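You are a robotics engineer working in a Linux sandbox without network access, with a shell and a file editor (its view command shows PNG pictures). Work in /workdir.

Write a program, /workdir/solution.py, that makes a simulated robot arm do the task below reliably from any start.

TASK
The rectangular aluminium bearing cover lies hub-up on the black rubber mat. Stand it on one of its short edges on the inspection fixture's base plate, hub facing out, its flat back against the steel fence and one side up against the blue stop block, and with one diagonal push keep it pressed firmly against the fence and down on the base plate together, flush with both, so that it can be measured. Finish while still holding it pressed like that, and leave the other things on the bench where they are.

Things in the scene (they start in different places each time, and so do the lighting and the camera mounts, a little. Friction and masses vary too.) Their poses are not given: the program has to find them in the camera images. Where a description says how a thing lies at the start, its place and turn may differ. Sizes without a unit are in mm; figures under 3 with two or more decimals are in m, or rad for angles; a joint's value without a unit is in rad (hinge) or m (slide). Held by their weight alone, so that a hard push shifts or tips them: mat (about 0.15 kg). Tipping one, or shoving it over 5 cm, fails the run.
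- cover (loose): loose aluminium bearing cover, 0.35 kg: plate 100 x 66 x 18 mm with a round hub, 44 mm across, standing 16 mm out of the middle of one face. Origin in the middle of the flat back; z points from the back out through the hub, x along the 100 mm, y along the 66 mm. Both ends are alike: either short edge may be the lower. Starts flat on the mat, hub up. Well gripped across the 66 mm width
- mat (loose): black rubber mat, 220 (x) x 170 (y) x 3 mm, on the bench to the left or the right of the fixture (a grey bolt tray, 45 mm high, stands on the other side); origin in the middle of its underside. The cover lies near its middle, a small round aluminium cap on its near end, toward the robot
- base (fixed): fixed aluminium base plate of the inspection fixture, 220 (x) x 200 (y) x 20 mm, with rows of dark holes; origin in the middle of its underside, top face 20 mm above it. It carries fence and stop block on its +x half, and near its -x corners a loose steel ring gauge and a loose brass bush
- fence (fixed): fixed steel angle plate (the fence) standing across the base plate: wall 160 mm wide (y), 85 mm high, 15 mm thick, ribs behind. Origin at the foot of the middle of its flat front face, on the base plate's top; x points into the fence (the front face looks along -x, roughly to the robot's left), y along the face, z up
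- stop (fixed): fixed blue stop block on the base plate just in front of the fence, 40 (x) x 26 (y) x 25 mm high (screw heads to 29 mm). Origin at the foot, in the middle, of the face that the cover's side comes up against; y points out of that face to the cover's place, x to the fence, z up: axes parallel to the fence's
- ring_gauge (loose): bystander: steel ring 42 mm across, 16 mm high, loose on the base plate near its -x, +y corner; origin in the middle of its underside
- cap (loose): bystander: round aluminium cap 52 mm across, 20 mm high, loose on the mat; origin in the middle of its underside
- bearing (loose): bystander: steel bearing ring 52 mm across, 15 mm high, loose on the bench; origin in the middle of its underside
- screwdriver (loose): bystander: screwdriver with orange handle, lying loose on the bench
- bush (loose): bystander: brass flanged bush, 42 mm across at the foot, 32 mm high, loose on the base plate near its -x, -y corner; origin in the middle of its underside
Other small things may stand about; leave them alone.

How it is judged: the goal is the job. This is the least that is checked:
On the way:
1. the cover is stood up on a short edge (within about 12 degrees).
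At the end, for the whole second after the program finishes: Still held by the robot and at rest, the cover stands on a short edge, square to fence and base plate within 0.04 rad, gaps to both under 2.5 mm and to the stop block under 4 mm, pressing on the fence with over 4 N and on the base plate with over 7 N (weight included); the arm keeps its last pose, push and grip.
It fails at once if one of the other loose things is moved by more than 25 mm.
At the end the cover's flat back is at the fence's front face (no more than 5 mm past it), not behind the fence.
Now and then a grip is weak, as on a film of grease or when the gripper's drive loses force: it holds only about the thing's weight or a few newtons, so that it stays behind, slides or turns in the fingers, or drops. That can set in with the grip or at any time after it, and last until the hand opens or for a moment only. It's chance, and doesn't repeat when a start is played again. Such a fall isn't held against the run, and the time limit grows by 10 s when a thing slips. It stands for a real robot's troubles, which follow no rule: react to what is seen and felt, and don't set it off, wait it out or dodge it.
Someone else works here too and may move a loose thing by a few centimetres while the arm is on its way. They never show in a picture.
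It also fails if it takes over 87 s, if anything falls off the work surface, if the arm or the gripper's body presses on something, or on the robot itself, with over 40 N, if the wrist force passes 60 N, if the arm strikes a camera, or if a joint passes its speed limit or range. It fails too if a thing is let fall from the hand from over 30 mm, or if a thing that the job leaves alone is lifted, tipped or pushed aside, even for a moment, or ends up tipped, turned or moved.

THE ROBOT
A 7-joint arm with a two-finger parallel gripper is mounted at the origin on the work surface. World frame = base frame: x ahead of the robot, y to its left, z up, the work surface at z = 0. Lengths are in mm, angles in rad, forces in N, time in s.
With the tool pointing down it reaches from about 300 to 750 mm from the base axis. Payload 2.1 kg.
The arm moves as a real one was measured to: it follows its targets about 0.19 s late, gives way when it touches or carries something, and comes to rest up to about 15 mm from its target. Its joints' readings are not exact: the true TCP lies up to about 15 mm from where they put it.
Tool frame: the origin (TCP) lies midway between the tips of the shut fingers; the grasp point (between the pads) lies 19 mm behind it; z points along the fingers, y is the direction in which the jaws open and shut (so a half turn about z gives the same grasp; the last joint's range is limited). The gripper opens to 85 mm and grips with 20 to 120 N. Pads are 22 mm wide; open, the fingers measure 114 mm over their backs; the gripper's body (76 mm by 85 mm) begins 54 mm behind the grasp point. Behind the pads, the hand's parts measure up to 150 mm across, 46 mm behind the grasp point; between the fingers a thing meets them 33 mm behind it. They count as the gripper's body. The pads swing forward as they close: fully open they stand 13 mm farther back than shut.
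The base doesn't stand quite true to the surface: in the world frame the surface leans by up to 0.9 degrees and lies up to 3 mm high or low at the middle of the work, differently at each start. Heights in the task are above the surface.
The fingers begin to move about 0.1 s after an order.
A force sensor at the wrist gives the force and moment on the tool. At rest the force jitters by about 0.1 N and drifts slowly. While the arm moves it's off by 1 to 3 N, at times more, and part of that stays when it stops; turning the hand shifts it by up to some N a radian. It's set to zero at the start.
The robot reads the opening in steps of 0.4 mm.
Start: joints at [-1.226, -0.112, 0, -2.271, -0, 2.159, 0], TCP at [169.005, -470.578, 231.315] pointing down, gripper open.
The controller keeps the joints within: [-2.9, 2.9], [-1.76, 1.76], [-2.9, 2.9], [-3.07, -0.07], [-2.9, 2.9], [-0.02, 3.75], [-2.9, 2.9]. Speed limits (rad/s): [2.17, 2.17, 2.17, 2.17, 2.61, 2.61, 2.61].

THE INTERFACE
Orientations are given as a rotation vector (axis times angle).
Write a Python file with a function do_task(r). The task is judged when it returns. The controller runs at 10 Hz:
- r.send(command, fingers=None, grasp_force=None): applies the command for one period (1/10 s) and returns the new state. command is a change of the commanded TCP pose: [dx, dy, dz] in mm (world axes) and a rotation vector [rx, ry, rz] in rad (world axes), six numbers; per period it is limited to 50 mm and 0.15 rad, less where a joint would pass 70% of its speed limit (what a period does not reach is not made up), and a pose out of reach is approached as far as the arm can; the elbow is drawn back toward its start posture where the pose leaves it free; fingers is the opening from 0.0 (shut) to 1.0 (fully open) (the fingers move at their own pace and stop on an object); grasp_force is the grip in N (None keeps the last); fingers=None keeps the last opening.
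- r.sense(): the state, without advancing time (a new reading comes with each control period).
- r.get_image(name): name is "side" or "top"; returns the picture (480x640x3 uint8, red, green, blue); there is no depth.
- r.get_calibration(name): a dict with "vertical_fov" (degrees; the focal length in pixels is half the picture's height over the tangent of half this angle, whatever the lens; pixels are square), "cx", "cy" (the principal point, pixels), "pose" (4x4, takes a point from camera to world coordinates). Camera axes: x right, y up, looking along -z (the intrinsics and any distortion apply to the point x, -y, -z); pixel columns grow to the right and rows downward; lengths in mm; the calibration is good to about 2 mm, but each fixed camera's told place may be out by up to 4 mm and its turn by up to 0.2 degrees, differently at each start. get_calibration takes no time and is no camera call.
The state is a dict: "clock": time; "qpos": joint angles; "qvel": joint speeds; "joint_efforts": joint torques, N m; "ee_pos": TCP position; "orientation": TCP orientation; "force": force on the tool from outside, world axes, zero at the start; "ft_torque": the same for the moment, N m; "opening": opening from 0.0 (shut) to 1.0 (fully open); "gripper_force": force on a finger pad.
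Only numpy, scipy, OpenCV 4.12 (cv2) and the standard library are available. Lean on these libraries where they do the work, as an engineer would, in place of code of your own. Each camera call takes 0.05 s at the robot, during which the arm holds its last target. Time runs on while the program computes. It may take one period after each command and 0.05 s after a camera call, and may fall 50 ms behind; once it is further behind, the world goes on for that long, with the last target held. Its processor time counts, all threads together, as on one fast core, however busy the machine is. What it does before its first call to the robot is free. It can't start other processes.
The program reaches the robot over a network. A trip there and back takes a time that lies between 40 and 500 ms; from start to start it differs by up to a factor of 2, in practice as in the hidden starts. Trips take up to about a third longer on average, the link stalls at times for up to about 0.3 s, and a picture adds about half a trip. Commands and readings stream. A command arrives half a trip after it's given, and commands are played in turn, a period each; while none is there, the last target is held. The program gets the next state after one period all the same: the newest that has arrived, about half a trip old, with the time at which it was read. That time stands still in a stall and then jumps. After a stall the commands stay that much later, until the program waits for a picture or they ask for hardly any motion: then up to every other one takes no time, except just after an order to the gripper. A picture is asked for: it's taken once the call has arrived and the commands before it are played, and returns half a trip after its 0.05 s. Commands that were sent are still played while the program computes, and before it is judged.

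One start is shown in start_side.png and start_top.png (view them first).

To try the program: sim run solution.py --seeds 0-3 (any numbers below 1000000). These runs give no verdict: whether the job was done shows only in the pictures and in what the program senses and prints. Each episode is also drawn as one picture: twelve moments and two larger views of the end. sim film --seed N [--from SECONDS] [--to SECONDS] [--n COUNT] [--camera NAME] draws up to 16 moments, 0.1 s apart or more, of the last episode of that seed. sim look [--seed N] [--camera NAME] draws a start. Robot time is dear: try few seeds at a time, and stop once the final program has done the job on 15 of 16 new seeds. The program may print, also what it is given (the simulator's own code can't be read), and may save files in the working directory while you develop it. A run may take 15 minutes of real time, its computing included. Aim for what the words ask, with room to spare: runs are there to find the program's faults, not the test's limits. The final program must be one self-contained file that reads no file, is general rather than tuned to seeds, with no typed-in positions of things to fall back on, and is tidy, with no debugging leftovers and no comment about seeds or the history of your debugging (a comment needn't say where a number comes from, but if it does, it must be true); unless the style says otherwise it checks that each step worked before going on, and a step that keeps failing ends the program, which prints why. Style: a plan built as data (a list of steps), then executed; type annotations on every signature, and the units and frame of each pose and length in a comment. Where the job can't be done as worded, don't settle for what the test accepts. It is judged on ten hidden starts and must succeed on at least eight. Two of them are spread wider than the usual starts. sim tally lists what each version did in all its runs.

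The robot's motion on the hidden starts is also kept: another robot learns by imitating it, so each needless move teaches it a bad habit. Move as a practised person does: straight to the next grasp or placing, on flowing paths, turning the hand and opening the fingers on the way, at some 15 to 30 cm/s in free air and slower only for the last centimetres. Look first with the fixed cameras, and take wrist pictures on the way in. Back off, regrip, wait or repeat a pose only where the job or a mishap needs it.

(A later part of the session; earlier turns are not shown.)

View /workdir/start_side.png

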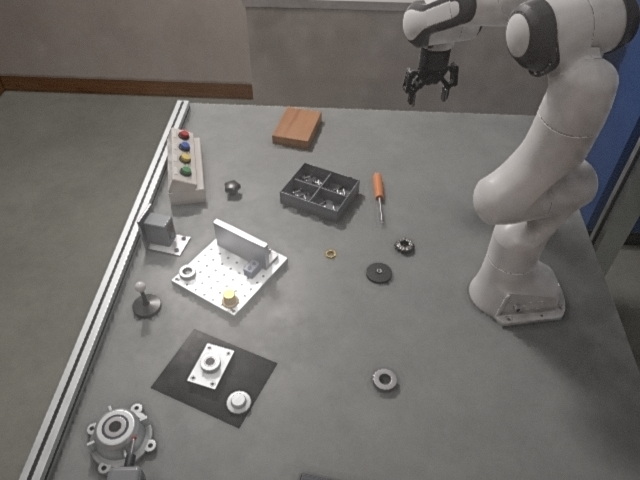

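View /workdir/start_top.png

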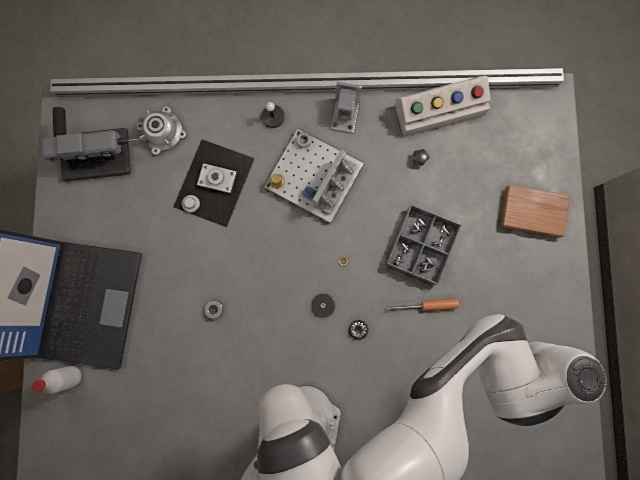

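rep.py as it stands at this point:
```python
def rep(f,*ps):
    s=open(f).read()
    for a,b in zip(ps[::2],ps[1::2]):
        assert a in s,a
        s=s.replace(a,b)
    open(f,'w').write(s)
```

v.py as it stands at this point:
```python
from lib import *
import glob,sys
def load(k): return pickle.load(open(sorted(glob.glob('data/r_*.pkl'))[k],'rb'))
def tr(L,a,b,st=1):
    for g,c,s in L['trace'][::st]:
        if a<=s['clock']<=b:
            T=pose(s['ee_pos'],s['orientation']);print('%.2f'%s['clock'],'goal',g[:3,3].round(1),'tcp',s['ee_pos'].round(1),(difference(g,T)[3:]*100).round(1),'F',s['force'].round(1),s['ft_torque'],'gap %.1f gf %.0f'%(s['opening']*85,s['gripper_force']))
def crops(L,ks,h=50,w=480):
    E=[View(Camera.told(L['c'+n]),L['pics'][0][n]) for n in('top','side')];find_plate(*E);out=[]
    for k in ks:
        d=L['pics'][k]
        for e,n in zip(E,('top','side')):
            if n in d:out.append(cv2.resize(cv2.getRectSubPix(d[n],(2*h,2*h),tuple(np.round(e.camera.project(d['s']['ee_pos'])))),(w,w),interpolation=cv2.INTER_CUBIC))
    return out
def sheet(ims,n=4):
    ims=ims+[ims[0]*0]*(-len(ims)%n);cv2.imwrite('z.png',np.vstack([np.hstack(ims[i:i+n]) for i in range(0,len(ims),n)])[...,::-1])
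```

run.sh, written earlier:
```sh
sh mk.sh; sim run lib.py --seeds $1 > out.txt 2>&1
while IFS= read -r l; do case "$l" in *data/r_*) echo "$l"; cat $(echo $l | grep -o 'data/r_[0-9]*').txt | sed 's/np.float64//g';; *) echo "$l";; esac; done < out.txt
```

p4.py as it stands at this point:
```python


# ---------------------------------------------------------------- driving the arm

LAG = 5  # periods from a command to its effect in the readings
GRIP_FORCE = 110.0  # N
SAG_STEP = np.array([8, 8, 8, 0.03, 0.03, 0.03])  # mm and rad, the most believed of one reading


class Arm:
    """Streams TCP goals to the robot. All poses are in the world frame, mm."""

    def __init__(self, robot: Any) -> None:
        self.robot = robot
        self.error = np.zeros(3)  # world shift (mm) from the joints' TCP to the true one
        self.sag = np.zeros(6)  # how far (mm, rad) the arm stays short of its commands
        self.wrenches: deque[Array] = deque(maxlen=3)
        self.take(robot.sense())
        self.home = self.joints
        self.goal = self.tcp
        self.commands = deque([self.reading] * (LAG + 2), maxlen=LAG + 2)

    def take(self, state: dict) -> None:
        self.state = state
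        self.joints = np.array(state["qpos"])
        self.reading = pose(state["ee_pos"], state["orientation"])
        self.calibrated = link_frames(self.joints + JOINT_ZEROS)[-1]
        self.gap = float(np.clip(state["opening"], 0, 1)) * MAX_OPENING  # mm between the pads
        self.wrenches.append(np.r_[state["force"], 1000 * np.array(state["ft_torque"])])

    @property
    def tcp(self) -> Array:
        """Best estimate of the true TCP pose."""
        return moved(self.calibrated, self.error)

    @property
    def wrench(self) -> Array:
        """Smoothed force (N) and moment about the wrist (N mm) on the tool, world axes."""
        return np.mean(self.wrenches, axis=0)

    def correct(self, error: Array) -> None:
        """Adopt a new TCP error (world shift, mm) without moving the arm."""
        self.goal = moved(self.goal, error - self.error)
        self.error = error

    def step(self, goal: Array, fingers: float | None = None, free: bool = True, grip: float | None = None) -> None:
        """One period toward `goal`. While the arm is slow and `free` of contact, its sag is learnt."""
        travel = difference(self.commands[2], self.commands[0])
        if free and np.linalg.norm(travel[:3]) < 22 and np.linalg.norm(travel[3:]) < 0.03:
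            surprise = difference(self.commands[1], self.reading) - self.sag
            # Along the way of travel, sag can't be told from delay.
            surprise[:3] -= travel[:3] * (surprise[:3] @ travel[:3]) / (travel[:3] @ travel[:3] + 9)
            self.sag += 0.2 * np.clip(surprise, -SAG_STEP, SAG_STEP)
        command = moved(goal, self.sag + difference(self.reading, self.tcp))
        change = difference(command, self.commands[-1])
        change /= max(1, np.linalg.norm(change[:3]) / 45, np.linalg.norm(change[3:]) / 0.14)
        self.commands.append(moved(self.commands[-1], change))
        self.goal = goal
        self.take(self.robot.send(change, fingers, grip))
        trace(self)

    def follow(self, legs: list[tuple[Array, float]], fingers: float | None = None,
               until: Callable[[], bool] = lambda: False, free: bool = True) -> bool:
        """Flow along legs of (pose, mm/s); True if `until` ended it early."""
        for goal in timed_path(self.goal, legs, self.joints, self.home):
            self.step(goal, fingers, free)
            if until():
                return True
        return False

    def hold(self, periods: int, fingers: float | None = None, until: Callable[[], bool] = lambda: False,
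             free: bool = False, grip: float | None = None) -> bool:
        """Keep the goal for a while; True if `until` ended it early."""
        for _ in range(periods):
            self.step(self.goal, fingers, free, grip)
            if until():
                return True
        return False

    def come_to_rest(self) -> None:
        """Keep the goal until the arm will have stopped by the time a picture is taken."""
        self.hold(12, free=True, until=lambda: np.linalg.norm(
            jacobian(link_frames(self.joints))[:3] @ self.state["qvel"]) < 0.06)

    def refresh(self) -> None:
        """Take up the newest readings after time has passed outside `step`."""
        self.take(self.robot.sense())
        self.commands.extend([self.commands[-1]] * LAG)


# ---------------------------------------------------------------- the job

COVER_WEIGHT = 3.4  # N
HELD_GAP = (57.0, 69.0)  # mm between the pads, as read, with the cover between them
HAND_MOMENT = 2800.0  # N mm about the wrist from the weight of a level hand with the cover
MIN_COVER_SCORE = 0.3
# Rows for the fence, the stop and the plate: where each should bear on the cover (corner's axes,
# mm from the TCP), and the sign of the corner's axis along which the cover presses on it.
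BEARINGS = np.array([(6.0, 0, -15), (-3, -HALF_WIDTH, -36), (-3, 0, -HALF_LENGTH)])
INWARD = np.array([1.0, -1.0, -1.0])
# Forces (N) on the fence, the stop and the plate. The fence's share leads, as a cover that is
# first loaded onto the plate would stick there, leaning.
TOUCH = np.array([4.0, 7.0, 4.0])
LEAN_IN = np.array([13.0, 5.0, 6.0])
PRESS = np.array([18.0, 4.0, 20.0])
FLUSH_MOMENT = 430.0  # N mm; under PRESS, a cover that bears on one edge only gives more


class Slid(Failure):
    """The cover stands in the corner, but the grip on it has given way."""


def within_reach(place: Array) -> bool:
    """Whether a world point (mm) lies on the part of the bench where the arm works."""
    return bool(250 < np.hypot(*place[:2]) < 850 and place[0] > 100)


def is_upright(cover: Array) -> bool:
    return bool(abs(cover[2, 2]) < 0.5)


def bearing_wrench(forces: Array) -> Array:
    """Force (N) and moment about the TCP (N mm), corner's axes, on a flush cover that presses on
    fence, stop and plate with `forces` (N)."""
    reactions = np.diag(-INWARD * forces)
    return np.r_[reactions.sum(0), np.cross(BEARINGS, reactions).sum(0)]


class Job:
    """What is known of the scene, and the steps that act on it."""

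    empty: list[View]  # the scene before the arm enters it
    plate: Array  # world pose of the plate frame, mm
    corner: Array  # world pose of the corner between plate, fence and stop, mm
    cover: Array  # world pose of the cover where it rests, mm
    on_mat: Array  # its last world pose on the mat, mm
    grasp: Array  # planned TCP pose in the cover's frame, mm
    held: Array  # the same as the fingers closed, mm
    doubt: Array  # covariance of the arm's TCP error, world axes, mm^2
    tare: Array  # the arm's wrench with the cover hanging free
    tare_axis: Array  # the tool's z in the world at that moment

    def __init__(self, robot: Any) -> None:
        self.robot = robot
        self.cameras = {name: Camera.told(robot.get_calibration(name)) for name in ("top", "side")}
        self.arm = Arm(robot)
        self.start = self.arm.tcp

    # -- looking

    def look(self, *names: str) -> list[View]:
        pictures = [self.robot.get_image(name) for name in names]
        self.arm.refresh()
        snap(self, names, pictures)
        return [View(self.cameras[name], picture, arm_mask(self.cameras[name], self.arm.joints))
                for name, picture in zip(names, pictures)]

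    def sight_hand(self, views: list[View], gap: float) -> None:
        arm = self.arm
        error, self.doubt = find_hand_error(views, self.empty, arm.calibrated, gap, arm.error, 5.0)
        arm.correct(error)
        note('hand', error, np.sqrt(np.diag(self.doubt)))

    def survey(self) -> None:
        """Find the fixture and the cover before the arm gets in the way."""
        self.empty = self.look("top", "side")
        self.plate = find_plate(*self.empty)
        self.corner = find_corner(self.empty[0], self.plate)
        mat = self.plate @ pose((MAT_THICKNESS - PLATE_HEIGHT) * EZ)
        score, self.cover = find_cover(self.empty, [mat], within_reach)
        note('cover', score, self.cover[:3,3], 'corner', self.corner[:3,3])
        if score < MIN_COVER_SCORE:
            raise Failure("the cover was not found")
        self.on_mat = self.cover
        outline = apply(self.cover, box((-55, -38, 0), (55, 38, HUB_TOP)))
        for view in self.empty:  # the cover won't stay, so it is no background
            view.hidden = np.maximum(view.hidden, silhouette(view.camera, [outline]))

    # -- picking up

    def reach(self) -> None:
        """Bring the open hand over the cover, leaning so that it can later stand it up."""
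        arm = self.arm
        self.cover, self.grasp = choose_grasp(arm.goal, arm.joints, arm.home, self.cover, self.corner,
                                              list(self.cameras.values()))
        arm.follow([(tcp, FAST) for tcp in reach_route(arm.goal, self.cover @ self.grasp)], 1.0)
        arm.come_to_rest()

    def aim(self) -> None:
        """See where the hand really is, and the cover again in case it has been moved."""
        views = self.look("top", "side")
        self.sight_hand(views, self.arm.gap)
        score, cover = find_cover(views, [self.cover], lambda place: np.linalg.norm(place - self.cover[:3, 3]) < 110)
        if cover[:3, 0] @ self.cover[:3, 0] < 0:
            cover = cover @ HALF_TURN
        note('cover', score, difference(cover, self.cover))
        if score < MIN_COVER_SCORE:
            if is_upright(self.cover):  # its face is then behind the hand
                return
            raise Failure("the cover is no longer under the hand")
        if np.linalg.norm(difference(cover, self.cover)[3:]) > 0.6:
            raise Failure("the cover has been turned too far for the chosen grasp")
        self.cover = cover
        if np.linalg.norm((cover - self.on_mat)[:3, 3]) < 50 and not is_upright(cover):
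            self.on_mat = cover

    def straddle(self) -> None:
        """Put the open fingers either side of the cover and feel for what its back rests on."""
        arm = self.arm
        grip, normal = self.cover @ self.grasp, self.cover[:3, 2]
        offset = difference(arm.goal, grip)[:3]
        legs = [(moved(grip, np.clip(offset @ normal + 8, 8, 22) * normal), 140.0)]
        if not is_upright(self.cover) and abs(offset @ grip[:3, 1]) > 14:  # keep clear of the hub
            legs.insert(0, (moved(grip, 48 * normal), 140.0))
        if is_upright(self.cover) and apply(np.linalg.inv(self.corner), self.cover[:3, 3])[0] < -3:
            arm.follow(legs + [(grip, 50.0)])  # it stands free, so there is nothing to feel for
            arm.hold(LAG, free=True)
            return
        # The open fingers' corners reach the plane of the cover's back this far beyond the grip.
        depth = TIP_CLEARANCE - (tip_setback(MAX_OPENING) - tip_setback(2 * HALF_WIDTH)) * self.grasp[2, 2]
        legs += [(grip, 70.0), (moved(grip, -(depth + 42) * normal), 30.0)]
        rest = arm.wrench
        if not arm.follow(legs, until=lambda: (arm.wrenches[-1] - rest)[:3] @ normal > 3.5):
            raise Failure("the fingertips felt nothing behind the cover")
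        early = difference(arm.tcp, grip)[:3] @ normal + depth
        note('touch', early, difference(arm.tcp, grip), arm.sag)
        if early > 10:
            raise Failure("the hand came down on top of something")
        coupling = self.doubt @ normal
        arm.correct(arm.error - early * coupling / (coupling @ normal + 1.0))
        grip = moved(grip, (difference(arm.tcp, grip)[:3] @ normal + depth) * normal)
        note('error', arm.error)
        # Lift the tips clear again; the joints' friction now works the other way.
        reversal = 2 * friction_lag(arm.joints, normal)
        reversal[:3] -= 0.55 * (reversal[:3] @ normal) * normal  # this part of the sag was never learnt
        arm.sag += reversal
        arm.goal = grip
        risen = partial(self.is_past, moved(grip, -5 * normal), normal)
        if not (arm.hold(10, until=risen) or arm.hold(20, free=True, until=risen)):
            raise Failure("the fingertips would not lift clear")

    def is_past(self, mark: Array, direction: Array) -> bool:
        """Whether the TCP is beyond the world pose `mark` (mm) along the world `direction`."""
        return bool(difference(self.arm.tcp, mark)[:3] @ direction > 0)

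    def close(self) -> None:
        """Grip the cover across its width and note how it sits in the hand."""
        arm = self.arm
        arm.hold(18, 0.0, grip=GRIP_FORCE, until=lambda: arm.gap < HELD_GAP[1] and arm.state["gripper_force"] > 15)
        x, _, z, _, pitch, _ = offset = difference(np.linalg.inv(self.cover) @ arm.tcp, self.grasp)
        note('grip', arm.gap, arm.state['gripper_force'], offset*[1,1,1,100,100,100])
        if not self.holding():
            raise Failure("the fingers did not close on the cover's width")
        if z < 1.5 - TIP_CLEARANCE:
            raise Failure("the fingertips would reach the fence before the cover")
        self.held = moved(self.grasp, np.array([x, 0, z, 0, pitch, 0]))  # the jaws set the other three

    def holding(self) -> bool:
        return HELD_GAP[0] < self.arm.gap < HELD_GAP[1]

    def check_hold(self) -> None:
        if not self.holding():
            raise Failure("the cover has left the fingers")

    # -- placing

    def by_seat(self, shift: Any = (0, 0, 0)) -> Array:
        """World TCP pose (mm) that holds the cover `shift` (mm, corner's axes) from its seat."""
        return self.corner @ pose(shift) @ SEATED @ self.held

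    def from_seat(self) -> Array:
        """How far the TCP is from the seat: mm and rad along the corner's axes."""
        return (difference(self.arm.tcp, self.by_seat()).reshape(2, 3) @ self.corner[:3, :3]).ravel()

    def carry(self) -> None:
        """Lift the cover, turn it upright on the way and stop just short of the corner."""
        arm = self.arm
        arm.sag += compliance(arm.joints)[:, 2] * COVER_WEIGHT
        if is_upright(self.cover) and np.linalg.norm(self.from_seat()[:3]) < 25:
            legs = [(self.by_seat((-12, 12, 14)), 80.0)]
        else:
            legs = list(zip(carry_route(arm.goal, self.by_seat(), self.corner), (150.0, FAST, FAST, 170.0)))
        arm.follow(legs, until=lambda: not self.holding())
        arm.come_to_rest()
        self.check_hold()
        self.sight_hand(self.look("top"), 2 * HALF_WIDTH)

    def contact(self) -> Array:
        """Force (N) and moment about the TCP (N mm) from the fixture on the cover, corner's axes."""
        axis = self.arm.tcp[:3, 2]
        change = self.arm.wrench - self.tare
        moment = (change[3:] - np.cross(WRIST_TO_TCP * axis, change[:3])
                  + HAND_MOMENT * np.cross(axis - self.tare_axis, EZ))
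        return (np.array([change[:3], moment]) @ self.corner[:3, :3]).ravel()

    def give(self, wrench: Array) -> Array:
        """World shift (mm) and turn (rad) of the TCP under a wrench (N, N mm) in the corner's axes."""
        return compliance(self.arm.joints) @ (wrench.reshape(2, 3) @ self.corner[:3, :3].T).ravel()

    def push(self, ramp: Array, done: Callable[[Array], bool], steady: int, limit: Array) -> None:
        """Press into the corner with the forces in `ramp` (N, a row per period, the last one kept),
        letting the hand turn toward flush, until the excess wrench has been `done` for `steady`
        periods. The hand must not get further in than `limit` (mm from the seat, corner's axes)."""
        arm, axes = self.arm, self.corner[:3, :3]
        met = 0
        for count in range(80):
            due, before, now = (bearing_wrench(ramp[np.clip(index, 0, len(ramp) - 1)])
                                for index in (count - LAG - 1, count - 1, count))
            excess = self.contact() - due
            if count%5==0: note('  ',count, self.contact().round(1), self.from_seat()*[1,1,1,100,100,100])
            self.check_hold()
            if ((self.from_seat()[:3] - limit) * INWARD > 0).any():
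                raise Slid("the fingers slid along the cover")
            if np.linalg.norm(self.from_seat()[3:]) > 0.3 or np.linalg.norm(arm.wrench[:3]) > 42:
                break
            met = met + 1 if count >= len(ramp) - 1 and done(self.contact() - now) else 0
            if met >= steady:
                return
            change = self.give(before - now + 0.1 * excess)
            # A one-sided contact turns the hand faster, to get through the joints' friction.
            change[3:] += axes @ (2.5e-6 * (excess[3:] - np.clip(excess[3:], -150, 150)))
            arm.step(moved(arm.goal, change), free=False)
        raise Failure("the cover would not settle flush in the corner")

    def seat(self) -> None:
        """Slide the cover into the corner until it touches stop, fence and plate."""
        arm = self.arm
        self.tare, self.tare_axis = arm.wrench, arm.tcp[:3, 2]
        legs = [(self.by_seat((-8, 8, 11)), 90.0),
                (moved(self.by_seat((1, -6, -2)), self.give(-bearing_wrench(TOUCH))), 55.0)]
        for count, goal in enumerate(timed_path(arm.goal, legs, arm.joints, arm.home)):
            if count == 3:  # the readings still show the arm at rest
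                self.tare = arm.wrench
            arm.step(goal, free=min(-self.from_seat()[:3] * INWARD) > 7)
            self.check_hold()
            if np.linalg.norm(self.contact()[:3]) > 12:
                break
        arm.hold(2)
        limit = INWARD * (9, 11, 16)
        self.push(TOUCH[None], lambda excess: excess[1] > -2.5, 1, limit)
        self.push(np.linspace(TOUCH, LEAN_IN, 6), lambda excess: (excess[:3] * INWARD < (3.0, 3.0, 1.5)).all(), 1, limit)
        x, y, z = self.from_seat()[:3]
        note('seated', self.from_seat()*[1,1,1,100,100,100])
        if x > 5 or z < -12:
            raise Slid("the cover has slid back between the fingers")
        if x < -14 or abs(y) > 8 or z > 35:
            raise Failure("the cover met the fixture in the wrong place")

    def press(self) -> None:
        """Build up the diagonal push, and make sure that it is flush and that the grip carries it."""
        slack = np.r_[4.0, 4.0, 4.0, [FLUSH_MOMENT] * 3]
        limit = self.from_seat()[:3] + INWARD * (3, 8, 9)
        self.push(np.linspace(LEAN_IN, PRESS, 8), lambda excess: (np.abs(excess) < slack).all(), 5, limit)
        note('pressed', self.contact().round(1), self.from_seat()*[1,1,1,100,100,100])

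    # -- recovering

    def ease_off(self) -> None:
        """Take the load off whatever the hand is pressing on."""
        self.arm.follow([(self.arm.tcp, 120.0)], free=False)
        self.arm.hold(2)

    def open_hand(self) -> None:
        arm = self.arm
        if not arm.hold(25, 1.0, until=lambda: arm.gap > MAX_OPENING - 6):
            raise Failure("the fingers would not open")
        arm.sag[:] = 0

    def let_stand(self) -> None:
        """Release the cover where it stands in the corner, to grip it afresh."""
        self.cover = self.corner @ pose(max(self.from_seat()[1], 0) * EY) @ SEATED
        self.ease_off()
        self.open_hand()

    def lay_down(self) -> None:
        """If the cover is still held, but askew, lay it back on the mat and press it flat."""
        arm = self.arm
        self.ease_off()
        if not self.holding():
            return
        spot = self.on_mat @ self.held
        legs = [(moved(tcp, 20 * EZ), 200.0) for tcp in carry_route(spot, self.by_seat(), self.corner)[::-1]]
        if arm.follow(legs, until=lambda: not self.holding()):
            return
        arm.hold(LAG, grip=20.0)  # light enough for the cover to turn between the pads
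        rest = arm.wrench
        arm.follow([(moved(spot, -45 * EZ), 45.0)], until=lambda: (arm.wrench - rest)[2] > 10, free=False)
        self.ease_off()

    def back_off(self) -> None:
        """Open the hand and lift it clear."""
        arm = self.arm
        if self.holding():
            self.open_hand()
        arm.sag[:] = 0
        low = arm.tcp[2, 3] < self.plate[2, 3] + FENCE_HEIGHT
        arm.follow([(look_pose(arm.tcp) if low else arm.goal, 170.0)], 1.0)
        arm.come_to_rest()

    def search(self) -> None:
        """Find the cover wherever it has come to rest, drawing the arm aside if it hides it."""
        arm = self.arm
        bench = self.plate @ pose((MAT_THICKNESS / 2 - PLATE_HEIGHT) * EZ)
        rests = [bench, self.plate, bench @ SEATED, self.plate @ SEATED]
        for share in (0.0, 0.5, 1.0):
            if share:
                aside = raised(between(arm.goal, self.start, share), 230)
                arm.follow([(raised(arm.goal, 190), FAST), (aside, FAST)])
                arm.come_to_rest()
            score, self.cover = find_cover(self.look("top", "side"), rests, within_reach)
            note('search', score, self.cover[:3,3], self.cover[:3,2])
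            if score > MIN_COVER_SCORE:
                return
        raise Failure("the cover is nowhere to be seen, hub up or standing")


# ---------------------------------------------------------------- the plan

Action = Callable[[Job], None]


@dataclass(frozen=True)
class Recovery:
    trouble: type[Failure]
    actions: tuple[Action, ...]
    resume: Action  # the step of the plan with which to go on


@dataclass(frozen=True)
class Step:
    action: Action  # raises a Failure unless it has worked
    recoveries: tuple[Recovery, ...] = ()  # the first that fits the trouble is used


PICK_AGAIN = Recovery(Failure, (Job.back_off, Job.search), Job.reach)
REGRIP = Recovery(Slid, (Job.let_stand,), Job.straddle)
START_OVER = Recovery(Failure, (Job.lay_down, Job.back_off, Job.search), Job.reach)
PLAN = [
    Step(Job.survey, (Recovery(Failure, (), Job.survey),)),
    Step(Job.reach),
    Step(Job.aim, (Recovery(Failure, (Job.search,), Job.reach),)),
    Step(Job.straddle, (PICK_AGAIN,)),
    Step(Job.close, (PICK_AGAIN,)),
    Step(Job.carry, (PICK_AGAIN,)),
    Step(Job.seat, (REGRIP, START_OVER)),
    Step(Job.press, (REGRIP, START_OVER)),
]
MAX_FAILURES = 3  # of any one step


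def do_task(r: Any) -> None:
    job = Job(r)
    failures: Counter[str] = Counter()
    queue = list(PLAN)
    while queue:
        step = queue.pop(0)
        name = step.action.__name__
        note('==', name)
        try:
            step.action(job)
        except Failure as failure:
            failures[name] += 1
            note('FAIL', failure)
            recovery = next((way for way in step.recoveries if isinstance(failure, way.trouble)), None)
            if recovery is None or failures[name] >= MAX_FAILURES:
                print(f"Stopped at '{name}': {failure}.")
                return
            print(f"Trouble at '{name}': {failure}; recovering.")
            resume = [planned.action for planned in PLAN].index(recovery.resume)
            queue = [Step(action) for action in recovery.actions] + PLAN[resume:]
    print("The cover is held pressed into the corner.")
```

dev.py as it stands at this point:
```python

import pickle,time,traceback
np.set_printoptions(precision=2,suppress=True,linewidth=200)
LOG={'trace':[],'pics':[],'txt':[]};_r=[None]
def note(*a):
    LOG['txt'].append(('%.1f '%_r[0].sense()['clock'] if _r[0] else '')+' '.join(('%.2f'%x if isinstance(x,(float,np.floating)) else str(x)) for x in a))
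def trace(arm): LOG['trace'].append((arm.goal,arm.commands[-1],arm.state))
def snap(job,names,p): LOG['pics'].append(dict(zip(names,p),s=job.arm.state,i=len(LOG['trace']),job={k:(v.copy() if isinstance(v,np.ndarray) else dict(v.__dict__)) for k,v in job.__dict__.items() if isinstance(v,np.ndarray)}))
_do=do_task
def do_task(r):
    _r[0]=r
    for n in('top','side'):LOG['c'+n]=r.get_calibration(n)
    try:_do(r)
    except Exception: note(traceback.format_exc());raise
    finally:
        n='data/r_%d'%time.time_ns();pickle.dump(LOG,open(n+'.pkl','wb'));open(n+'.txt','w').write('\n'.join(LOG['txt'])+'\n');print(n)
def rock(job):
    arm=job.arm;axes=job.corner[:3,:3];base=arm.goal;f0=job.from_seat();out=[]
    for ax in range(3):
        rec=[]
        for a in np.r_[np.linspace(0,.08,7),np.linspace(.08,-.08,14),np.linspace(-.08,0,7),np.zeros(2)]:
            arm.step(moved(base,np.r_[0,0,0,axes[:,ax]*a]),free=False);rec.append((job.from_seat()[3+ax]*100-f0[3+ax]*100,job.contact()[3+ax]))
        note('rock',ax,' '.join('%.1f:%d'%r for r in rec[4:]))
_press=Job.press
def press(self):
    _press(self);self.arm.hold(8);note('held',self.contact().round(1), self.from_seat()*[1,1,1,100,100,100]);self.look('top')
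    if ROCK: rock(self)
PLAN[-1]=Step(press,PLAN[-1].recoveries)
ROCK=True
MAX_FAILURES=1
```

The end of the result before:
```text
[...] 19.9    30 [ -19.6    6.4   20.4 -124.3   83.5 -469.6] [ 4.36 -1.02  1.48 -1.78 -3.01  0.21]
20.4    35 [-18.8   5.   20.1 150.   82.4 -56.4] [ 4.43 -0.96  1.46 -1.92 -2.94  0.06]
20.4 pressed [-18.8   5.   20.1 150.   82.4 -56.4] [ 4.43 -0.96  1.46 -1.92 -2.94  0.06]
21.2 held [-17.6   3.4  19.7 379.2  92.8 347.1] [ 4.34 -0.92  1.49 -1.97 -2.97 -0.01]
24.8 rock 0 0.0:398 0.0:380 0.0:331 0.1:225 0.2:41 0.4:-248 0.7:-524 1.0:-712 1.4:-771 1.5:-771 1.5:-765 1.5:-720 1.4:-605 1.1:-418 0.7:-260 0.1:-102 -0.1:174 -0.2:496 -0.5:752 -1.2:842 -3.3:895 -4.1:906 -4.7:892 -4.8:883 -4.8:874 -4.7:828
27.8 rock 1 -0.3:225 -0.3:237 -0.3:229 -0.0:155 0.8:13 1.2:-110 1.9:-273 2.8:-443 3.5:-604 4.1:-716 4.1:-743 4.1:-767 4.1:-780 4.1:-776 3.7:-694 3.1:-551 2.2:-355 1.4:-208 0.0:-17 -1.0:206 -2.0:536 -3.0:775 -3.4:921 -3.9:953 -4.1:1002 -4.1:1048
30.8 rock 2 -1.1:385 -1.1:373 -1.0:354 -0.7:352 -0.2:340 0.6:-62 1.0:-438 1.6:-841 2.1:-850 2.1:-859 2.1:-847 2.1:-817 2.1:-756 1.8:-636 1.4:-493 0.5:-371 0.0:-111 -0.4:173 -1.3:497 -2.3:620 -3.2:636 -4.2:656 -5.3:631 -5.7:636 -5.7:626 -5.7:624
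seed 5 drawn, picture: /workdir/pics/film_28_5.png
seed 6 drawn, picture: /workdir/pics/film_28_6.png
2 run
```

```bash
cd /workdir; python3 - <<'E'
from rep import rep
rep('p4.py','x > 5 or','x > 7.5 or','INWARD * (9, 11, 16)','INWARD * (11, 11, 16)',
'''            if met >= steady:
                return
''','''            if met >= steady:
                return
            if met:
                arm.hold(1)
                continue
''','slack).all(), 5, limit','slack).all(), 6, limit','if count%5==0','if count%10==9')
rep('dev.py','ROCK=True','ROCK=False','MAX_FAILURES=1\n','',';self.look(\'top\')','')
E
cat > short.sh <<'E'
sh run.sh $1 | grep -v -e '== [a-z]*$' -e 'drawn' -e 'printed:' | cut -c1-170
E
sh short.sh 7-14
```

```text
seed 7: ran (20.86 s, 0.37 s of it while the program computed)
  peaks (forces smoothed over 0.04 s; joint_speed as a share of its limit): {'wrist_N': 26.49, 'joint_speed': 0.45}
    The cover is held pressed into the corner.
    data/r_1799215152343792270
1.3 cover 0.61 [ 545.72 -386.73    1.21] corner [422.86 -18.61  20.63]
1.3 plan 45.00 [7.19 7.34 7.49] [0.55 0.63] 0.22 [-1.09  0.91  0.28 -1.52  0.64  2.08  0.91] [ 0.13  0.42  0.11 -2.1  -0.64  1.87  2.68]
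5.2 hand [-2.17  1.17  2.92] [1.45 2.11 2.65]
5.2 cover 0.60 [-0.09  0.   -0.    0.    0.   -0.  ]
7.0 touch 3.70 [-2.35  1.73 -5.39  0.01  0.01 -0.02] [ 8.74 -3.47  2.36  0.   -0.03 -0.01]
7.0 error [-1.57 -0.27 -0.33]
8.6 grip 62.67 123.47 [ 0.73  2.37  2.69  0.49  1.8  -1.42]
13.2 hand [-1.06 -2.8  -0.21] [1.67 1.47 5.08]
16.1    9 [ -5.5   5.4   6.9  24.  286.9 170.6] [ 2.13  0.67 -0.63  0.13 -2.97  0.25]
16.5 seated [ 2.72  0.61 -0.56  0.18 -3.03  0.11]
17.3    9 [-13.5   4.6   8.4  36.2 383.2 154.1] [ 3.13  0.69 -0.72 -0.15 -3.02  0.58]
18.3 pressed [ -19.1    4.2   20.7 -162.5  383.  -358.9] [ 3.28  0.62 -0.97 -0.17 -2.95  0.75]
19.1 held [ -18.9    4.4   21.1 -160.2  446.  -386.8] [ 3.3   0.62 -0.96 -0.17 -2.87  0.75]
seed 8: ran (20.41 s, 0.35 s of it while the program computed)
  peaks (forces smoothed over 0.04 s; joint_speed as a share of its limit): {'wrist_N': 24.24, 'joint_speed': 0.45}
    The cover is held pressed into the corner.
    data/r_1799215152164842186
1.0 cover 0.81 [551.61 296.56   3.53] corner [464.77   1.12  20.84]
1.1 plan 34.00 [7.86 7.96 8.07] [1.27 0.61] 0.34 [-0.12  0.65  0.5  -2.04  0.68  2.67  1.19] [ 0.55  0.57 -0.2  -1.97 -0.71  1.83  2.56]
6.9 hand [-0.47 -1.03 -0.13] [1.31 2.89 4.04]
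6.9 cover 0.74 [ 0.05  0.22 -0.    0.   -0.    0.  ]
8.7 touch -0.97 [  0.19  -1.05 -10.84   0.     0.     0.  ] [ 8.1   4.6   1.    0.01 -0.02 -0.  ]
8.7 error [-0.59 -0.48  0.78]
10.0 grip 63.06 125.30 [ 0.98  2.95 -0.56  0.93  0.12  0.18]
13.6 hand [-1.77 -5.27  0.03] [1.63 1.65 5.05]
16.2    9 [ -7.2   6.1   5.6 143.3 403.2  78.4] [ 2.75 -0.71  1.91 -0.21 -2.39 -0.35]
16.4 seated [ 3.   -0.69  1.95 -0.16 -2.45 -0.29]
17.3    9 [ -14.5    3.7   13.3 -182.6  660.2  220.9] [ 3.32 -0.76  1.74 -0.14 -2.58  0.12]
18.0 pressed [-17.3   2.5  20.6 152.7 748.2 308.6] [ 3.52 -0.73  1.56 -0.44 -2.62  0.58]
18.8 held [-17.2   2.5  20.4 126.5 749.  252. ] [ 3.6  -0.7   1.59 -0.43 -2.69  0.82]
seed 9: ran (20.68 s, 0.38 s of it while the program computed)
  peaks (forces smoothed over 0.04 s; joint_speed as a share of its limit): {'wrist_N': 24.09, 'joint_speed': 0.44}
    The cover is held pressed into the corner.
    data/r_1799215152482733622
1.0 cover 0.74 [539.17 333.33   0.42] corner [488.44  -0.76  17.32]
1.0 plan 34.00 [8.06 8.2  8.21] [1.32 0.61] 0.39 [-0.07  0.67  0.53 -2.06  0.72  2.76  1.25] [ 0.57  0.63 -0.24 -1.89 -0.68  1.83  2.51]
6.5 hand [ 4.22  1.52 -5.76] [1.2  2.82 4.09]
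6.6 cover 0.69 [-0.15  0.28  0.   -0.    0.   -0.  ]
8.4 touch -5.76 [  0.95  -2.13 -15.65   0.     0.     0.  ] [ 7.2   6.84  2.18  0.01 -0.02 -0.  ]
8.4 error [ 3.51  4.68 -0.31]
9.7 grip 62.67 126.16 [-0.71  4.26 -0.51  1.19  0.17 -0.01]
13.1 hand [ 1.5  -1.67 -1.5 ] [1.64 1.7  4.99]
15.7    9 [ -8.2   4.7   6.4 272.5 418.8 213.6] [ 5.05 -1.82  3.46 -0.24 -2.94 -0.96]
15.9 seated [ 5.18 -1.81  3.47 -0.19 -3.   -0.88]
16.8    9 [ -13.9    3.6   14.6 -122.7  770.4  256.9] [ 5.6  -1.94  3.23 -0.08 -3.15 -0.56]
17.8    19 [-16.6   2.6  20.  241.5 752.1 382.3] [ 5.88 -2.    3.06 -0.29 -2.56  0.08]
18.3 pressed [-16.7   2.5  20.  313.8 671.6 397.5] [ 5.92 -2.01  3.05 -0.3  -2.4   0.27]
19.1 held [-16.8   2.6  19.9 289.5 680.8 368.9] [ 5.91 -1.99  3.04 -0.3  -2.41  0.44]
seed 10: ran (20.59 s, 0.38 s of it while the program computed)
  peaks (forces smoothed over 0.04 s; joint_speed as a share of its limit): {'wrist_N': 25.76, 'joint_speed': 0.43}
    The cover is held pressed into the corner.
    data/r_1799215152260033735
1.2 cover 0.61 [ 658.45 -186.1    -0.35] corner [445.6   40.07  19.98]
1.2 plan 28.00 [8.14 8.82 9.12] [0.84 0.74] 0.79 [-0.73  0.71  0.43 -1.97  0.48  2.9  -1.36] [ 0.48  0.75 -0.1  -1.68 -0.53  1.5  -0.47]
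5.8 hand [-2.46  1.56 -0.33] [1.57 4.46 3.92]
5.9 cover 0.51 [ 0.1   0.27  0.   -0.    0.   -0.  ]
7.7 touch 3.76 [-0.41  1.36 -6.45  0.01 -0.   -0.  ] [ 9.18 -2.15  0.74 -0.01 -0.02 -0.  ]
7.7 error [-1.8  -1.42 -3.89]
9.2 grip 62.67 126.95 [-2.81  2.95  0.66  0.3   1.25 -0.55]
13.5 hand [-1.55 -1.31 -3.77] [1.4  1.39 4.38]
16.1    9 [  -6.6    7.1    6.2  327.6  341.8 -274.4] [ 3.65  0.98 -2.57  0.1  -2.13  0.47]
16.3 seated [ 3.88  1.   -2.55  0.25 -2.09  0.34]
17.2    9 [ -15.     5.2   10.8 -178.1  385.8  107.3] [ 4.02  0.97 -2.72  0.53 -1.92  0.25]
18.1 pressed [ -19.4    4.5   19.8   -8.9  379.  -274.3] [ 4.03  0.94 -2.96  0.44 -1.81  0.37]
18.9 held [ -19.4    4.5   19.9   21.5  386.6 -287.2] [ 4.04  0.94 -2.95  0.44 -1.72  0.37]
seed 11: ran (24.02 s, 0.38 s of it while the program computed)
  peaks (forces smoothed over 0.04 s; joint_speed as a share of its limit): {'wrist_N': 24.83, 'joint_speed': 0.45}
    The cover is held pressed into the corner.
    data/r_1799215185192257053
1.0 cover 0.76 [393.85 256.37   1.85] corner [550.69 -53.66  19.46]
1.1 plan 45.00 [11.82 13.06 14.41] [0.87 0.7 ] 0.50 [ 0.56  0.73  0.23 -1.76 -0.49  1.7  -0.21] [ 0.4   0.79 -0.33 -1.54 -0.37  1.76  2.4 ]
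6.5 hand [-3.67 -4.86 -1.92] [1.52 2.18 4.88]
6.6 cover 0.75 [-0.11 -0.2  -0.   -0.    0.    0.  ]
8.6 touch -5.73 [ -1.05  -0.34 -14.82  -0.    -0.     0.  ] [-1.47  2.38  1.    0.    0.01  0.01]
8.6 error [-4.23 -6.3   3.59]
9.9 grip 63.85 86.75 [ 0.82  0.9  -1.76  1.05 -0.44  0.88]
15.7 hand [-2.57 -0.67  4.26] [2.09 1.45 5.09]
18.5    9 [ -7.2   4.4  10.6 481.2 399.9 269.9] [ 1.12 -1.27  9.5  -0.31 -2.54 -1.74]
18.8 seated [ 1.12 -1.21  9.53 -0.35 -2.36 -1.81]
19.7    9 [-13.2   3.2  10.3 448.4 295.8 397.5] [ 1.53 -1.28  9.48 -0.28 -2.57 -1.46]
20.7    19 [-17.7   3.2  19.7 318.5 610.  458.9] [ 2.26 -1.48  9.3  -0.11 -3.3   0.08]
21.6 pressed [-17.4   3.6  20.8  46.6 628.4 350.2] [ 2.49 -1.51  9.26  0.   -3.29  1.2 ]
22.4 held [-17.3   3.4  20.6 124.5 600.8 362.1] [ 2.47 -1.5   9.28 -0.   -3.23  1.33]
seed 12: ran (31.22 s, 1.14 s of it while the program computed)
  peaks (forces smoothed over 0.04 s; joint_speed as a share of its limit): {'wrist_N': 26.24, 'joint_speed': 0.44}
    Trouble at 'close': the fingertips would reach the fence before the cover; recovering.
    The cover is held pressed into the corner.
    data/r_1799215197104924326
1.4 cover 0.64 [ 615.4  -228.34    5.23] corner [506.86   6.91  20.63]
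1.5 plan 40.00 [6.87 6.98 7.03] [0.65 0.74] 0.32 [-0.77  0.96  0.26 -1.35  0.41  1.91  0.85] [ 0.36  0.7  -0.1  -1.66 -0.54  1.68  2.58]
5.8 hand [ 2.85 -0.72 -4.5 ] [1.21 2.49 2.27]
5.8 cover 0.72 [ 0.01 -0.24  0.   -0.    0.    0.01]
7.8 touch -1.78 [  0.1   -0.11 -11.24   0.01   0.01  -0.01] [ 7.59  2.96  1.62  0.02 -0.03 -0.01]
7.8 error [ 2.58  0.41 -3.01]
9.3 grip 63.06 128.38 [-0.11  1.62 -3.4   0.84  0.31 -0.17]
9.3 FAIL the fingertips would reach the fence before the cover
9.3 == back_off
13.0 search 0.67 [ 614.17 -230.47    3.72] [-0.01  0.    1.  ]
13.1 plan 40.00 [5.08 5.3  5.44] [0.67 0.74] 0.32 [-0.78  0.96  0.27 -1.35  0.4   1.91  0.85] [ 0.36  0.7  -0.1  -1.66 -0.54  1.68  2.58]
14.8 hand [ 2.53  0.49 -3.08] [1.08 1.8  1.72]
14.8 cover 0.68 [-0.19  0.03 -0.    0.   -0.   -0.  ]
17.0 touch 1.40 [-3.78  1.27 -8.1   0.01  0.01 -0.01] [ 1.09 -2.45  3.07 -0.01 -0.01  0.01]
17.0 error [ 2.68 -0.13 -4.12]
18.5 grip 62.27 122.22 [ 3.93 -0.28  3.77  0.94 -0.79  0.23]
22.7 hand [-3.44  2.29 -5.81] [1.95 1.56 4.98]
25.4    9 [ -6.4   6.    2.7 289.6 145.  204.6] [ 1.4  -3.   -6.28 -1.19 -2.35  0.24]
25.8 seated [ 1.7  -3.13 -6.73 -0.85 -2.37  0.25]
26.8    9 [-14.6   4.4  10.3 344.2 234.4 338.6] [ 2.01 -3.53 -7.16 -0.33 -2.79  0.79]
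27.8    19 [ -19.6    4.7   20.8  -26.   276.1 -468.1] [ 2.11 -3.65 -7.42  0.03 -3.    1.16]
28.6 pressed [ -18.9    4.7   19.9   17.8  232.4 -161.7] [ 2.11 -3.69 -7.43 -0.01 -2.78  0.99]
29.5 held [-18.7   4.5  19.6  83.4 212.2 -50.1] [ 2.14 -3.68 -7.45 -0.03 -2.77  0.95]
seed 13: ran (34.64 s, 1.99 s of it while the program computed)
  peaks (forces smoothed over 0.04 s; joint_speed as a share of its limit): {'wrist_N': 13.72, 'joint_speed': 0.49}
    Trouble at 'seat': the cover has slid back between the fingers; recovering.
    Trouble at 'close': the fingertips would reach the fence before the cover; recovering.
    Stopped at 'search': the cover is nowhere to be seen, hub up or standing.
    data/r_1799215200142816011
1.1 cover 0.64 [ 636.4  -135.72    1.33] corner [410.65  65.12  20.42]
1.1 plan 28.00 [10.63 10.83 14.27] [0.79 0.65] 0.18 [-0.43  1.04  0.18 -1.12  0.1   1.72  0.54] [ 0.54  0.68 -0.08 -1.8  -0.53  1.53  2.72]
5.4 hand [-0.66  3.17 -1.34] [1.35 3.02 3.01]
5.5 cover 0.55 [-0.13  0.52  0.   -0.   -0.    0.  ]
7.4 touch -0.45 [ -1.13   0.19 -10.67   0.     0.01  -0.01] [ 2.59  2.53  1.16  0.01 -0.01  0.  ]
7.4 error [-0.75  3.49 -0.93]
8.9 grip 62.67 125.90 [-0.58  0.45  0.78  0.49  0.49 -0.73]
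13.4 hand [-3.14 -7.09 -2.84] [1.73 2.42 5.02]
16.0    9 [ -3.8   8.    3.2 239.1 120.9  57.8] [ 6.96  1.07 -1.08 -0.07 -3.84 -0.34]
16.5 seated [ 7.79  1.06 -1.03  0.27 -3.87 -0.57]
16.5 FAIL the cover has slid back between the fingers
16.5 == let_stand
20.3 touch -7.05 [ -6.6  -16.    -1.     0.02  -0.01  -0.  ] [-2.64  0.27  4.08  0.02  0.01  0.  ]
20.3 error [-0.25 -1.63 -6.16]
21.9 grip 63.06 126.32 [ 1.59  0.44 -3.02  0.37  1.66  0.24]
21.9 FAIL the fingertips would reach the fence before the cover
21.9 == back_off
25.4 search 0.21 [ 221.72 -151.25   52.78] [0.15 0.99 0.  ]
29.2 search 0.29 [443.51  54.04  70.16] [ 0.42  0.91 -0.  ]
33.2 search 0.29 [443.52  54.14  70.16] [ 0.42  0.91 -0.  ]
33.2 FAIL the cover is nowhere to be seen, hub up or standing
seed 14: ran (21.1 s, 0.46 s of it while the program computed)
  peaks (forces smoothed over 0.04 s; joint_speed as a share of its limit): {'wrist_N': 25.57, 'joint_speed': 0.45}
    The cover is held pressed into the corner.
    data/r_1799215181579866022
1.1 cover 0.79 [512.08 191.83   2.47] corner [479.03 -95.84  20.14]
1.2 plan 34.00 [7.82 7.82 8.1 ] [0.85 0.66] 0.35 [-0.04  0.77  0.31 -1.66  0.11  1.91  0.53] [ 0.36  0.51 -0.18 -2.07 -0.91  1.96  2.55]
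6.1 hand [-1.31  1.34 -1.25] [1.58 3.2  4.13]
6.2 cover 0.74 [-0.1   0.12 -0.   -0.   -0.    0.  ]
8.1 touch -1.78 [  0.45  -0.77 -11.65   0.     0.    -0.  ] [ 1.39  4.54  0.89  0.02 -0.01  0.  ]
8.1 error [-1.61  2.47  0.43]
9.4 grip 63.06 126.32 [ 1.2   1.68 -0.93  0.56 -0.12 -1.62]
13.3 hand [-2.68  1.6   0.13] [1.69 1.58 4.9 ]
16.1    9 [ -7.9   6.2   4.3 323.5 187.3 125.4] [ 0.48 -1.05  0.99 -0.4  -1.07 -0.47]
16.4 seated [ 0.7  -1.04  1.02 -0.32 -1.15 -0.29]
17.2    9 [-13.6   4.    9.3 308.3 240.7 306.9] [ 0.9  -1.16  0.81 -0.19 -1.24  0.09]
18.2    19 [-17.7   2.9  20.7 506.1 420.6 278.4] [ 1.26 -1.38  0.52 -0.06 -1.52  0.82]
18.7 pressed [-18.    2.7  21.  497.3 425.6 209.7] [ 1.21 -1.47  0.43  0.19 -1.57  0.86]
19.5 held [-18.2   2.9  21.  413.9 475.6  -8. ] [ 1.25 -1.66  0.36  0.48 -1.65  0.91]
8 run
```

```bash
cd /workdir; cat >> v.py <<'E'
def byname(n): return pickle.load(open(glob.glob('data/r_*%s.pkl'%n)[0],'rb'))
def setup(L):
    E={n:View(Camera.told(L['c'+n]),L['pics'][0][n]) for n in('top','side')};P=find_plate(*E.values());return E,P
def views(E,d): return [View(E[n].camera,d[n],arm_mask(E[n].camera,d['s']['qpos'])) for n in E if n in d]
def overlay(v,ctr,solids,h=48,k=5,q=None):
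    c=np.round(v.camera.project(ctr))-h
    im=cv2.resize(cv2.getRectSubPix(v.rgb,(2*h,2*h),tuple(c+h-.5)),None,fx=k,fy=k,interpolation=cv2.INTER_CUBIC)
    cam=Camera(v.camera.focal*k,(v.camera.centre-c+.5)*k-.5,v.camera.pose)
    for so,col in zip(solids,((255,0,0),(255,255,0))):
        m=silhouette(cam,so,size=(2*h*k,)*2);cv2.drawContours(im,cv2.findContours((m>.5).astype('u1'),cv2.RETR_LIST,1)[0],-1,col,1)
    if q is not None: cv2.drawContours(im,cv2.findContours(arm_mask(cam,q).astype('u1'),cv2.RETR_LIST,1)[0],-1,(0,200,0),1)
    return im
E
python3 - <<'E'
from v import *
ims=[]
for n in('142816011','482733622','164842186','581579866022'[3:]):
    L=byname(n);E,P=setup(L);d=L['pics'][2];v=views(E,d)[0];T=link_frames(d['s']['qpos']+JOINT_ZEROS)[-1]
    e,_=find_hand_error([v],[E['top']],T,66,np.zeros(3),5);T=moved(T,e);cv=T@np.linalg.inv(d['job']['held'])
    ims.append(overlay(v,apply(T,(0,0,-50)),[[apply(T,x) for x in gripper_solids(66)],[apply(cv,box((50,-33,0),(50,33,18)))]],q=d['s']['qpos']))
L=byname('142816011');E,P=setup(L)
for d in L['pics'][3:5]:
    for v in views(E,d):ims.append(overlay(v,np.array([443,54,70.]),[]))
sheet(ims)
E
```

View /workdir/z.png

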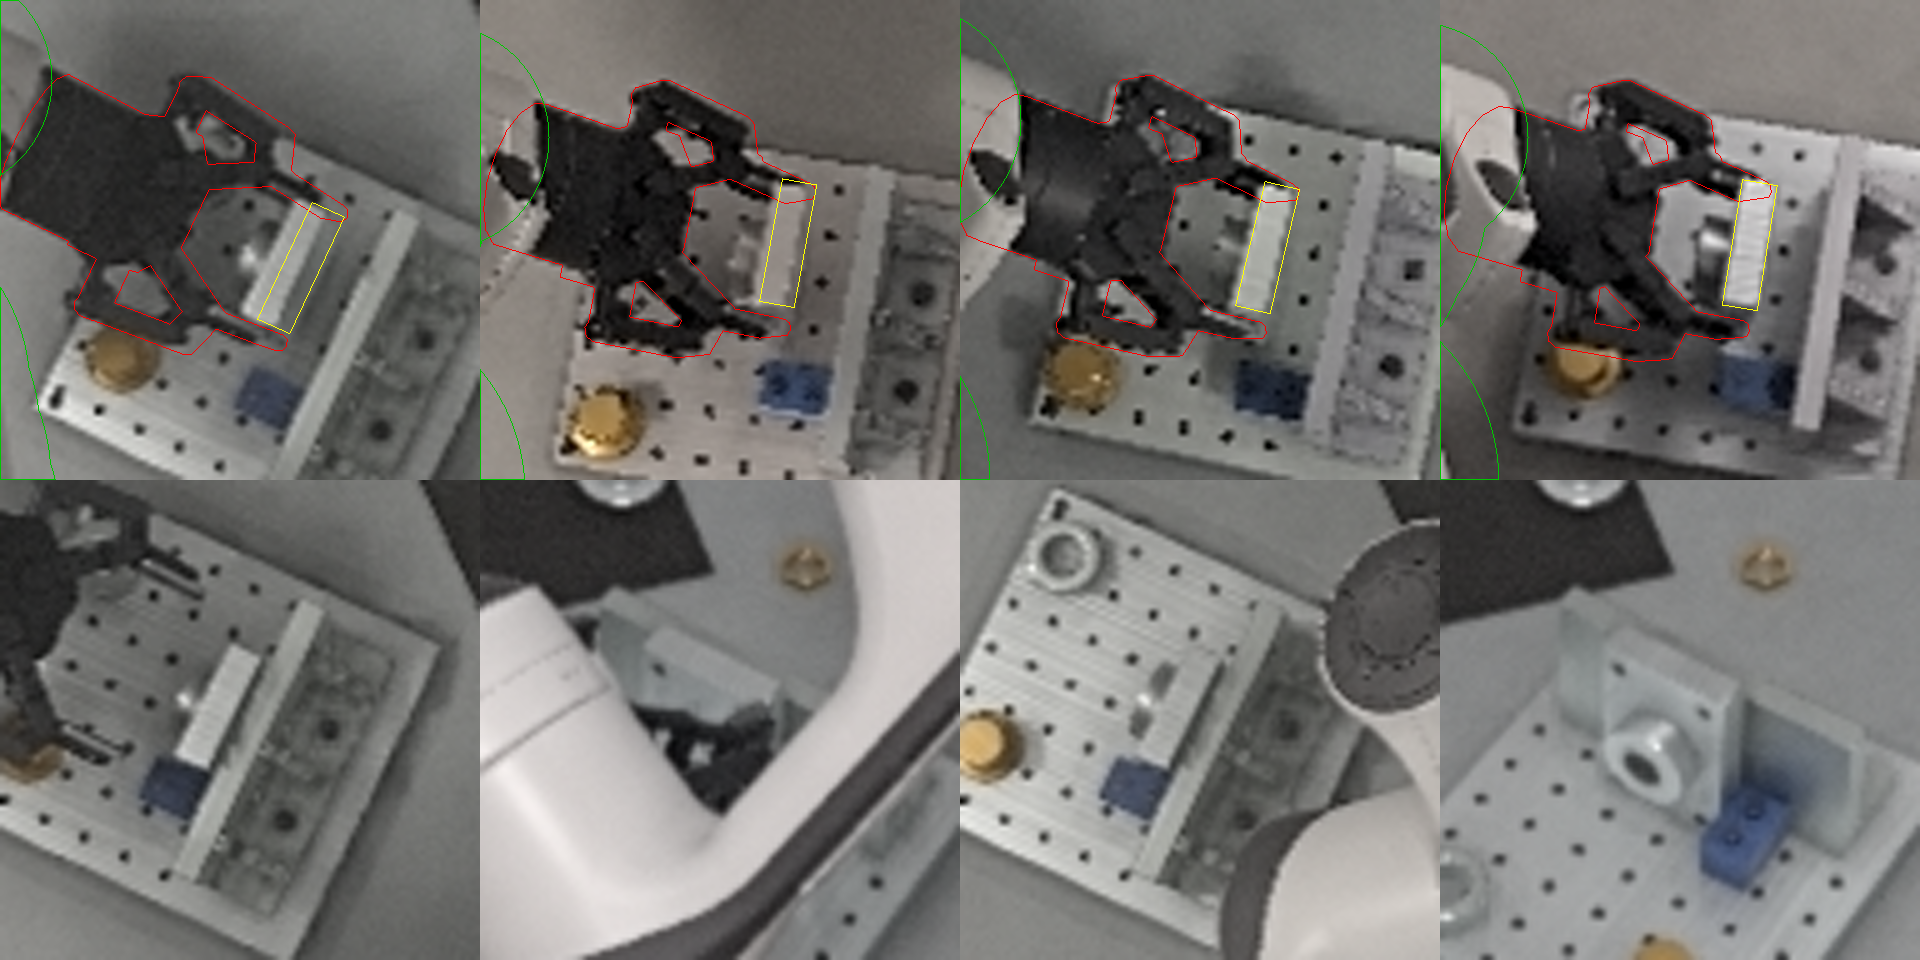

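```bash
cd /workdir; cat > a11.py <<'E'
from v import *
import re
cases=[]
for f in sorted(glob.glob('data/r_*.pkl'))[1:]:
    L=pickle.load(open(f,'rb'))
    if len(L['pics'])<3 or 'held' not in L['pics'][2]['job']:continue
    key=tuple(L['ctop']['pose'][:3,3].round(1))
    tx=L['txt'];T=L['trace'];at=lambda t:min(T,key=lambda x:abs(x[2]['clock']-t))[2]
    tt=float(next(l for l in tx if ' touch' in l).split()[0]);ts=[float(l.split()[0]) for l in tx if ' seated' in l]
    if not ts or f<'data/r_1799215024':continue
    E,P=setup(L);j=L['pics'][2]['job']
    for v in E.values(): v.hidden=np.maximum(arm_mask(v.camera,L['pics'][0]['s']['qpos']),silhouette(v.camera,[apply(j['cover'],box((-55,-38,0),(55,38,34)))]))
    cal=lambda s:link_frames(s['qpos']+JOINT_ZEROS)[-1]
    n=j['cover'][:3,2];depth=TIP_CLEARANCE-(tip_setback(85)-tip_setback(66))*j['grasp'][2,2]
    ez=-(difference(cal(at(tt)),j['cover']@j['grasp'])[:3]@n+depth)
    es=-difference(cal(at(ts[0])),j['corner']@SEATED@j['held'])[:3]@j['corner'][:3,:3]
    cases.append((E,L['pics'][1],L['pics'][2],ez,es,j))
def hide(v,q,T):
    m=arm_mask(v.camera,q)
    return np.maximum(m,silhouette(v.camera,[apply(T,np.r_[circle(50,-168),circle(50,-280)])]))
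def fit(V,E,tcp,gap,mode,temp,spread=5):
    line=np.arange(-18.,19,1.5);shifts=np.array(np.meshgrid(line,line,line)).reshape(3,-1).T;cost=(shifts**2).sum(1)/(2*spread**2)
    solids=[apply(tcp,s) for s in gripper_solids(gap)];middle=apply(tcp,(0,0,-70));half,slack=64,16
    for view,before in zip(V,E):
        pixel=view.camera.project(middle);centre,size=tuple(np.round(pixel)),(160,160);corner=np.round(pixel)-half+.5
        now,then,hidden=(cv2.getRectSubPix(i,size,centre) for i in(view.grey,before.grey,np.maximum(view.hidden,before.hidden)))
        ex=np.median(view.grey[::8,::8]/(before.grey[::8,::8]+1));weight=(1-hidden)*(cv2.erode(then,np.ones((3,3)))>.65*np.median(before.grey))
        model=silhouette(view.camera,solids,corner,(128,128),3)
        if mode==0: im=weight*(1-2*np.clip((.8-now/(ex*then+1))/.3,0,1))
        elif mode==1: im=weight*(1-2*np.clip((.65-now/(ex*then+1))/.2,0,1))
        else:
            lg=np.log(now+20);sg={2:2.5,3:1.5,4:2.5}[mode];im=np.tanh((blur(lg,.5)-blur(lg,sg))/.12)*(weight if mode!=4 else 1-hidden);model=(model-blur(model,sg))*3
        mis=cv2.matchTemplate(im.astype('f4'),model.astype('f4'),cv2.TM_CCORR)
        cost+=sample(blur(mis,.7),view.camera.project(middle+shifts)-pixel+slack)/temp
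    b=np.exp(cost.min()-cost);return b@shifts/b.sum()
for h in(0,1):
  for mode in range(5):
    R=[]
    for E,d1,d2,ez,es,j in cases:
        r=[]
        for d,gap in((d1,85),(d2,66)):
            V=views(E,d);T=link_frames(d['s']['qpos']+JOINT_ZEROS)[-1]
            if h:
                for v in V:v.hidden=hide(v,d['s']['qpos'],T)
            r.append(fit(V,[E[n] for n in E if n in d],T,gap,mode,6))
        R.append(np.r_[r[0][2]-ez,r[1]@j['corner'][:3,:3]-es,r[0]@j['cover'][:3,:2]])
    R=np.array(R);print(h,mode,R.mean(0),R.std(0),np.abs(R).max(0))
    if h and mode in(2,4):print(R.round(1).T)
Z=np.array([np.r_[c[3],c[4]] for c in cases]);print('no vision',Z.mean(0),Z.std(0))
E
python3 a11.py
```

```text
0 0 [-0.45  3.23 -0.9   1.71 -0.97  0.33] [3.18 2.56 1.51 2.13 2.74 2.13] [5.74 8.54 4.12 5.04 5.72 4.27]
0 1 [-0.27  2.23 -0.95  1.85 -0.26  0.32] [3.54 1.92 1.4  2.16 2.71 2.29] [5.78 4.76 3.81 5.26 5.44 4.17]
0 2 [-0.62  2.05 -1.18  1.87  0.64  0.46] [2.75 2.14 1.45 2.24 2.59 1.54] [4.88 4.85 3.65 5.66 5.7  4.01]
0 3 [ 0.18  1.79 -1.24  1.89  0.06  0.12] [2.9  2.12 1.44 2.09 2.29 1.66] [6.34 4.17 3.61 5.2  3.65 3.89]
0 4 [-0.61  2.08 -1.2   1.86  0.76  0.52] [3.59 2.08 1.47 2.25 3.22 2.34] [6.31 4.78 3.66 5.66 6.53 4.17]
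1 0 [-0.51  3.33 -1.03  1.66 -0.9   0.42] [3.27 2.79 1.54 2.14 2.7  2.29] [5.7  9.34 4.31 5.   5.63 4.36]
1 1 [-0.28  2.15 -1.07  1.85 -0.09  0.13] [3.6  1.89 1.41 2.16 2.7  2.2 ] [6.   4.33 3.95 5.23 5.32 4.17]
1 2 [-0.7   1.99 -1.21  1.84  0.64  0.39] [2.69 2.08 1.46 2.21 2.63 1.53] [4.94 4.67 3.72 5.62 5.68 3.98]
[[-3.4 -2.9  1.2  4.  -0.7  0.4  3.8 -2.2 -1.5 -4.9 -1.3]
 [-2.3  2.2  3.   3.5  3.2  4.7  0.1  3.5  1.2 -0.9  3.6]
 [-2.9 -3.7 -1.6 -1.5 -0.9  0.3  0.5 -3.3 -0.4  0.3 -0.1]
 [-1.1  2.4  1.5  4.6  1.   0.2 -0.6  5.1  0.5  5.6  0.9]
 [ 2.1  5.7  3.8 -0.8  0.6  3.3 -0.8 -1.3 -0.8 -3.6 -1.1]
 [-1.3 -0.9 -0.4 -0.8 -0.2  0.7 -1.1  4.   1.   2.3  0.8]]
1 3 [ 0.15  1.79 -1.27  1.88  0.03  0.07] [2.87 2.11 1.44 2.09 2.42 1.69] [6.11 4.16 3.67 5.2  3.75 3.84]
1 4 [-0.73  2.02 -1.25  1.83  0.84  0.53] [3.48 2.01 1.48 2.22 3.32 2.35] [6.06 4.58 3.72 5.63 7.1  4.13]
[[-4.3 -2.6 -1.   6.1 -0.9  0.5  5.7 -3.4 -1.2 -5.3 -1.7]
 [-2.   2.1  2.7  3.6  3.4  4.6  0.2  3.3  1.4 -0.9  3.8]
 [-3.  -3.7 -1.7 -1.5 -0.9  0.3  0.5 -3.4 -0.4  0.3 -0. ]
 [-1.1  2.4  1.5  4.6  1.1  0.2 -0.6  5.1  0.5  5.6  0.8]
 [ 2.8  5.7  7.1 -1.9  0.3  3.5 -2.  -0.7 -0.3 -4.1 -1. ]
 [-2.5 -1.1  4.1 -2.1 -0.1  1.6 -2.6  4.1  0.7  3.   0.8]]
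no vision [-0.71 -0.29 -0.01 -2.4 ] [3.11 1.76 1.41 2.06]
```

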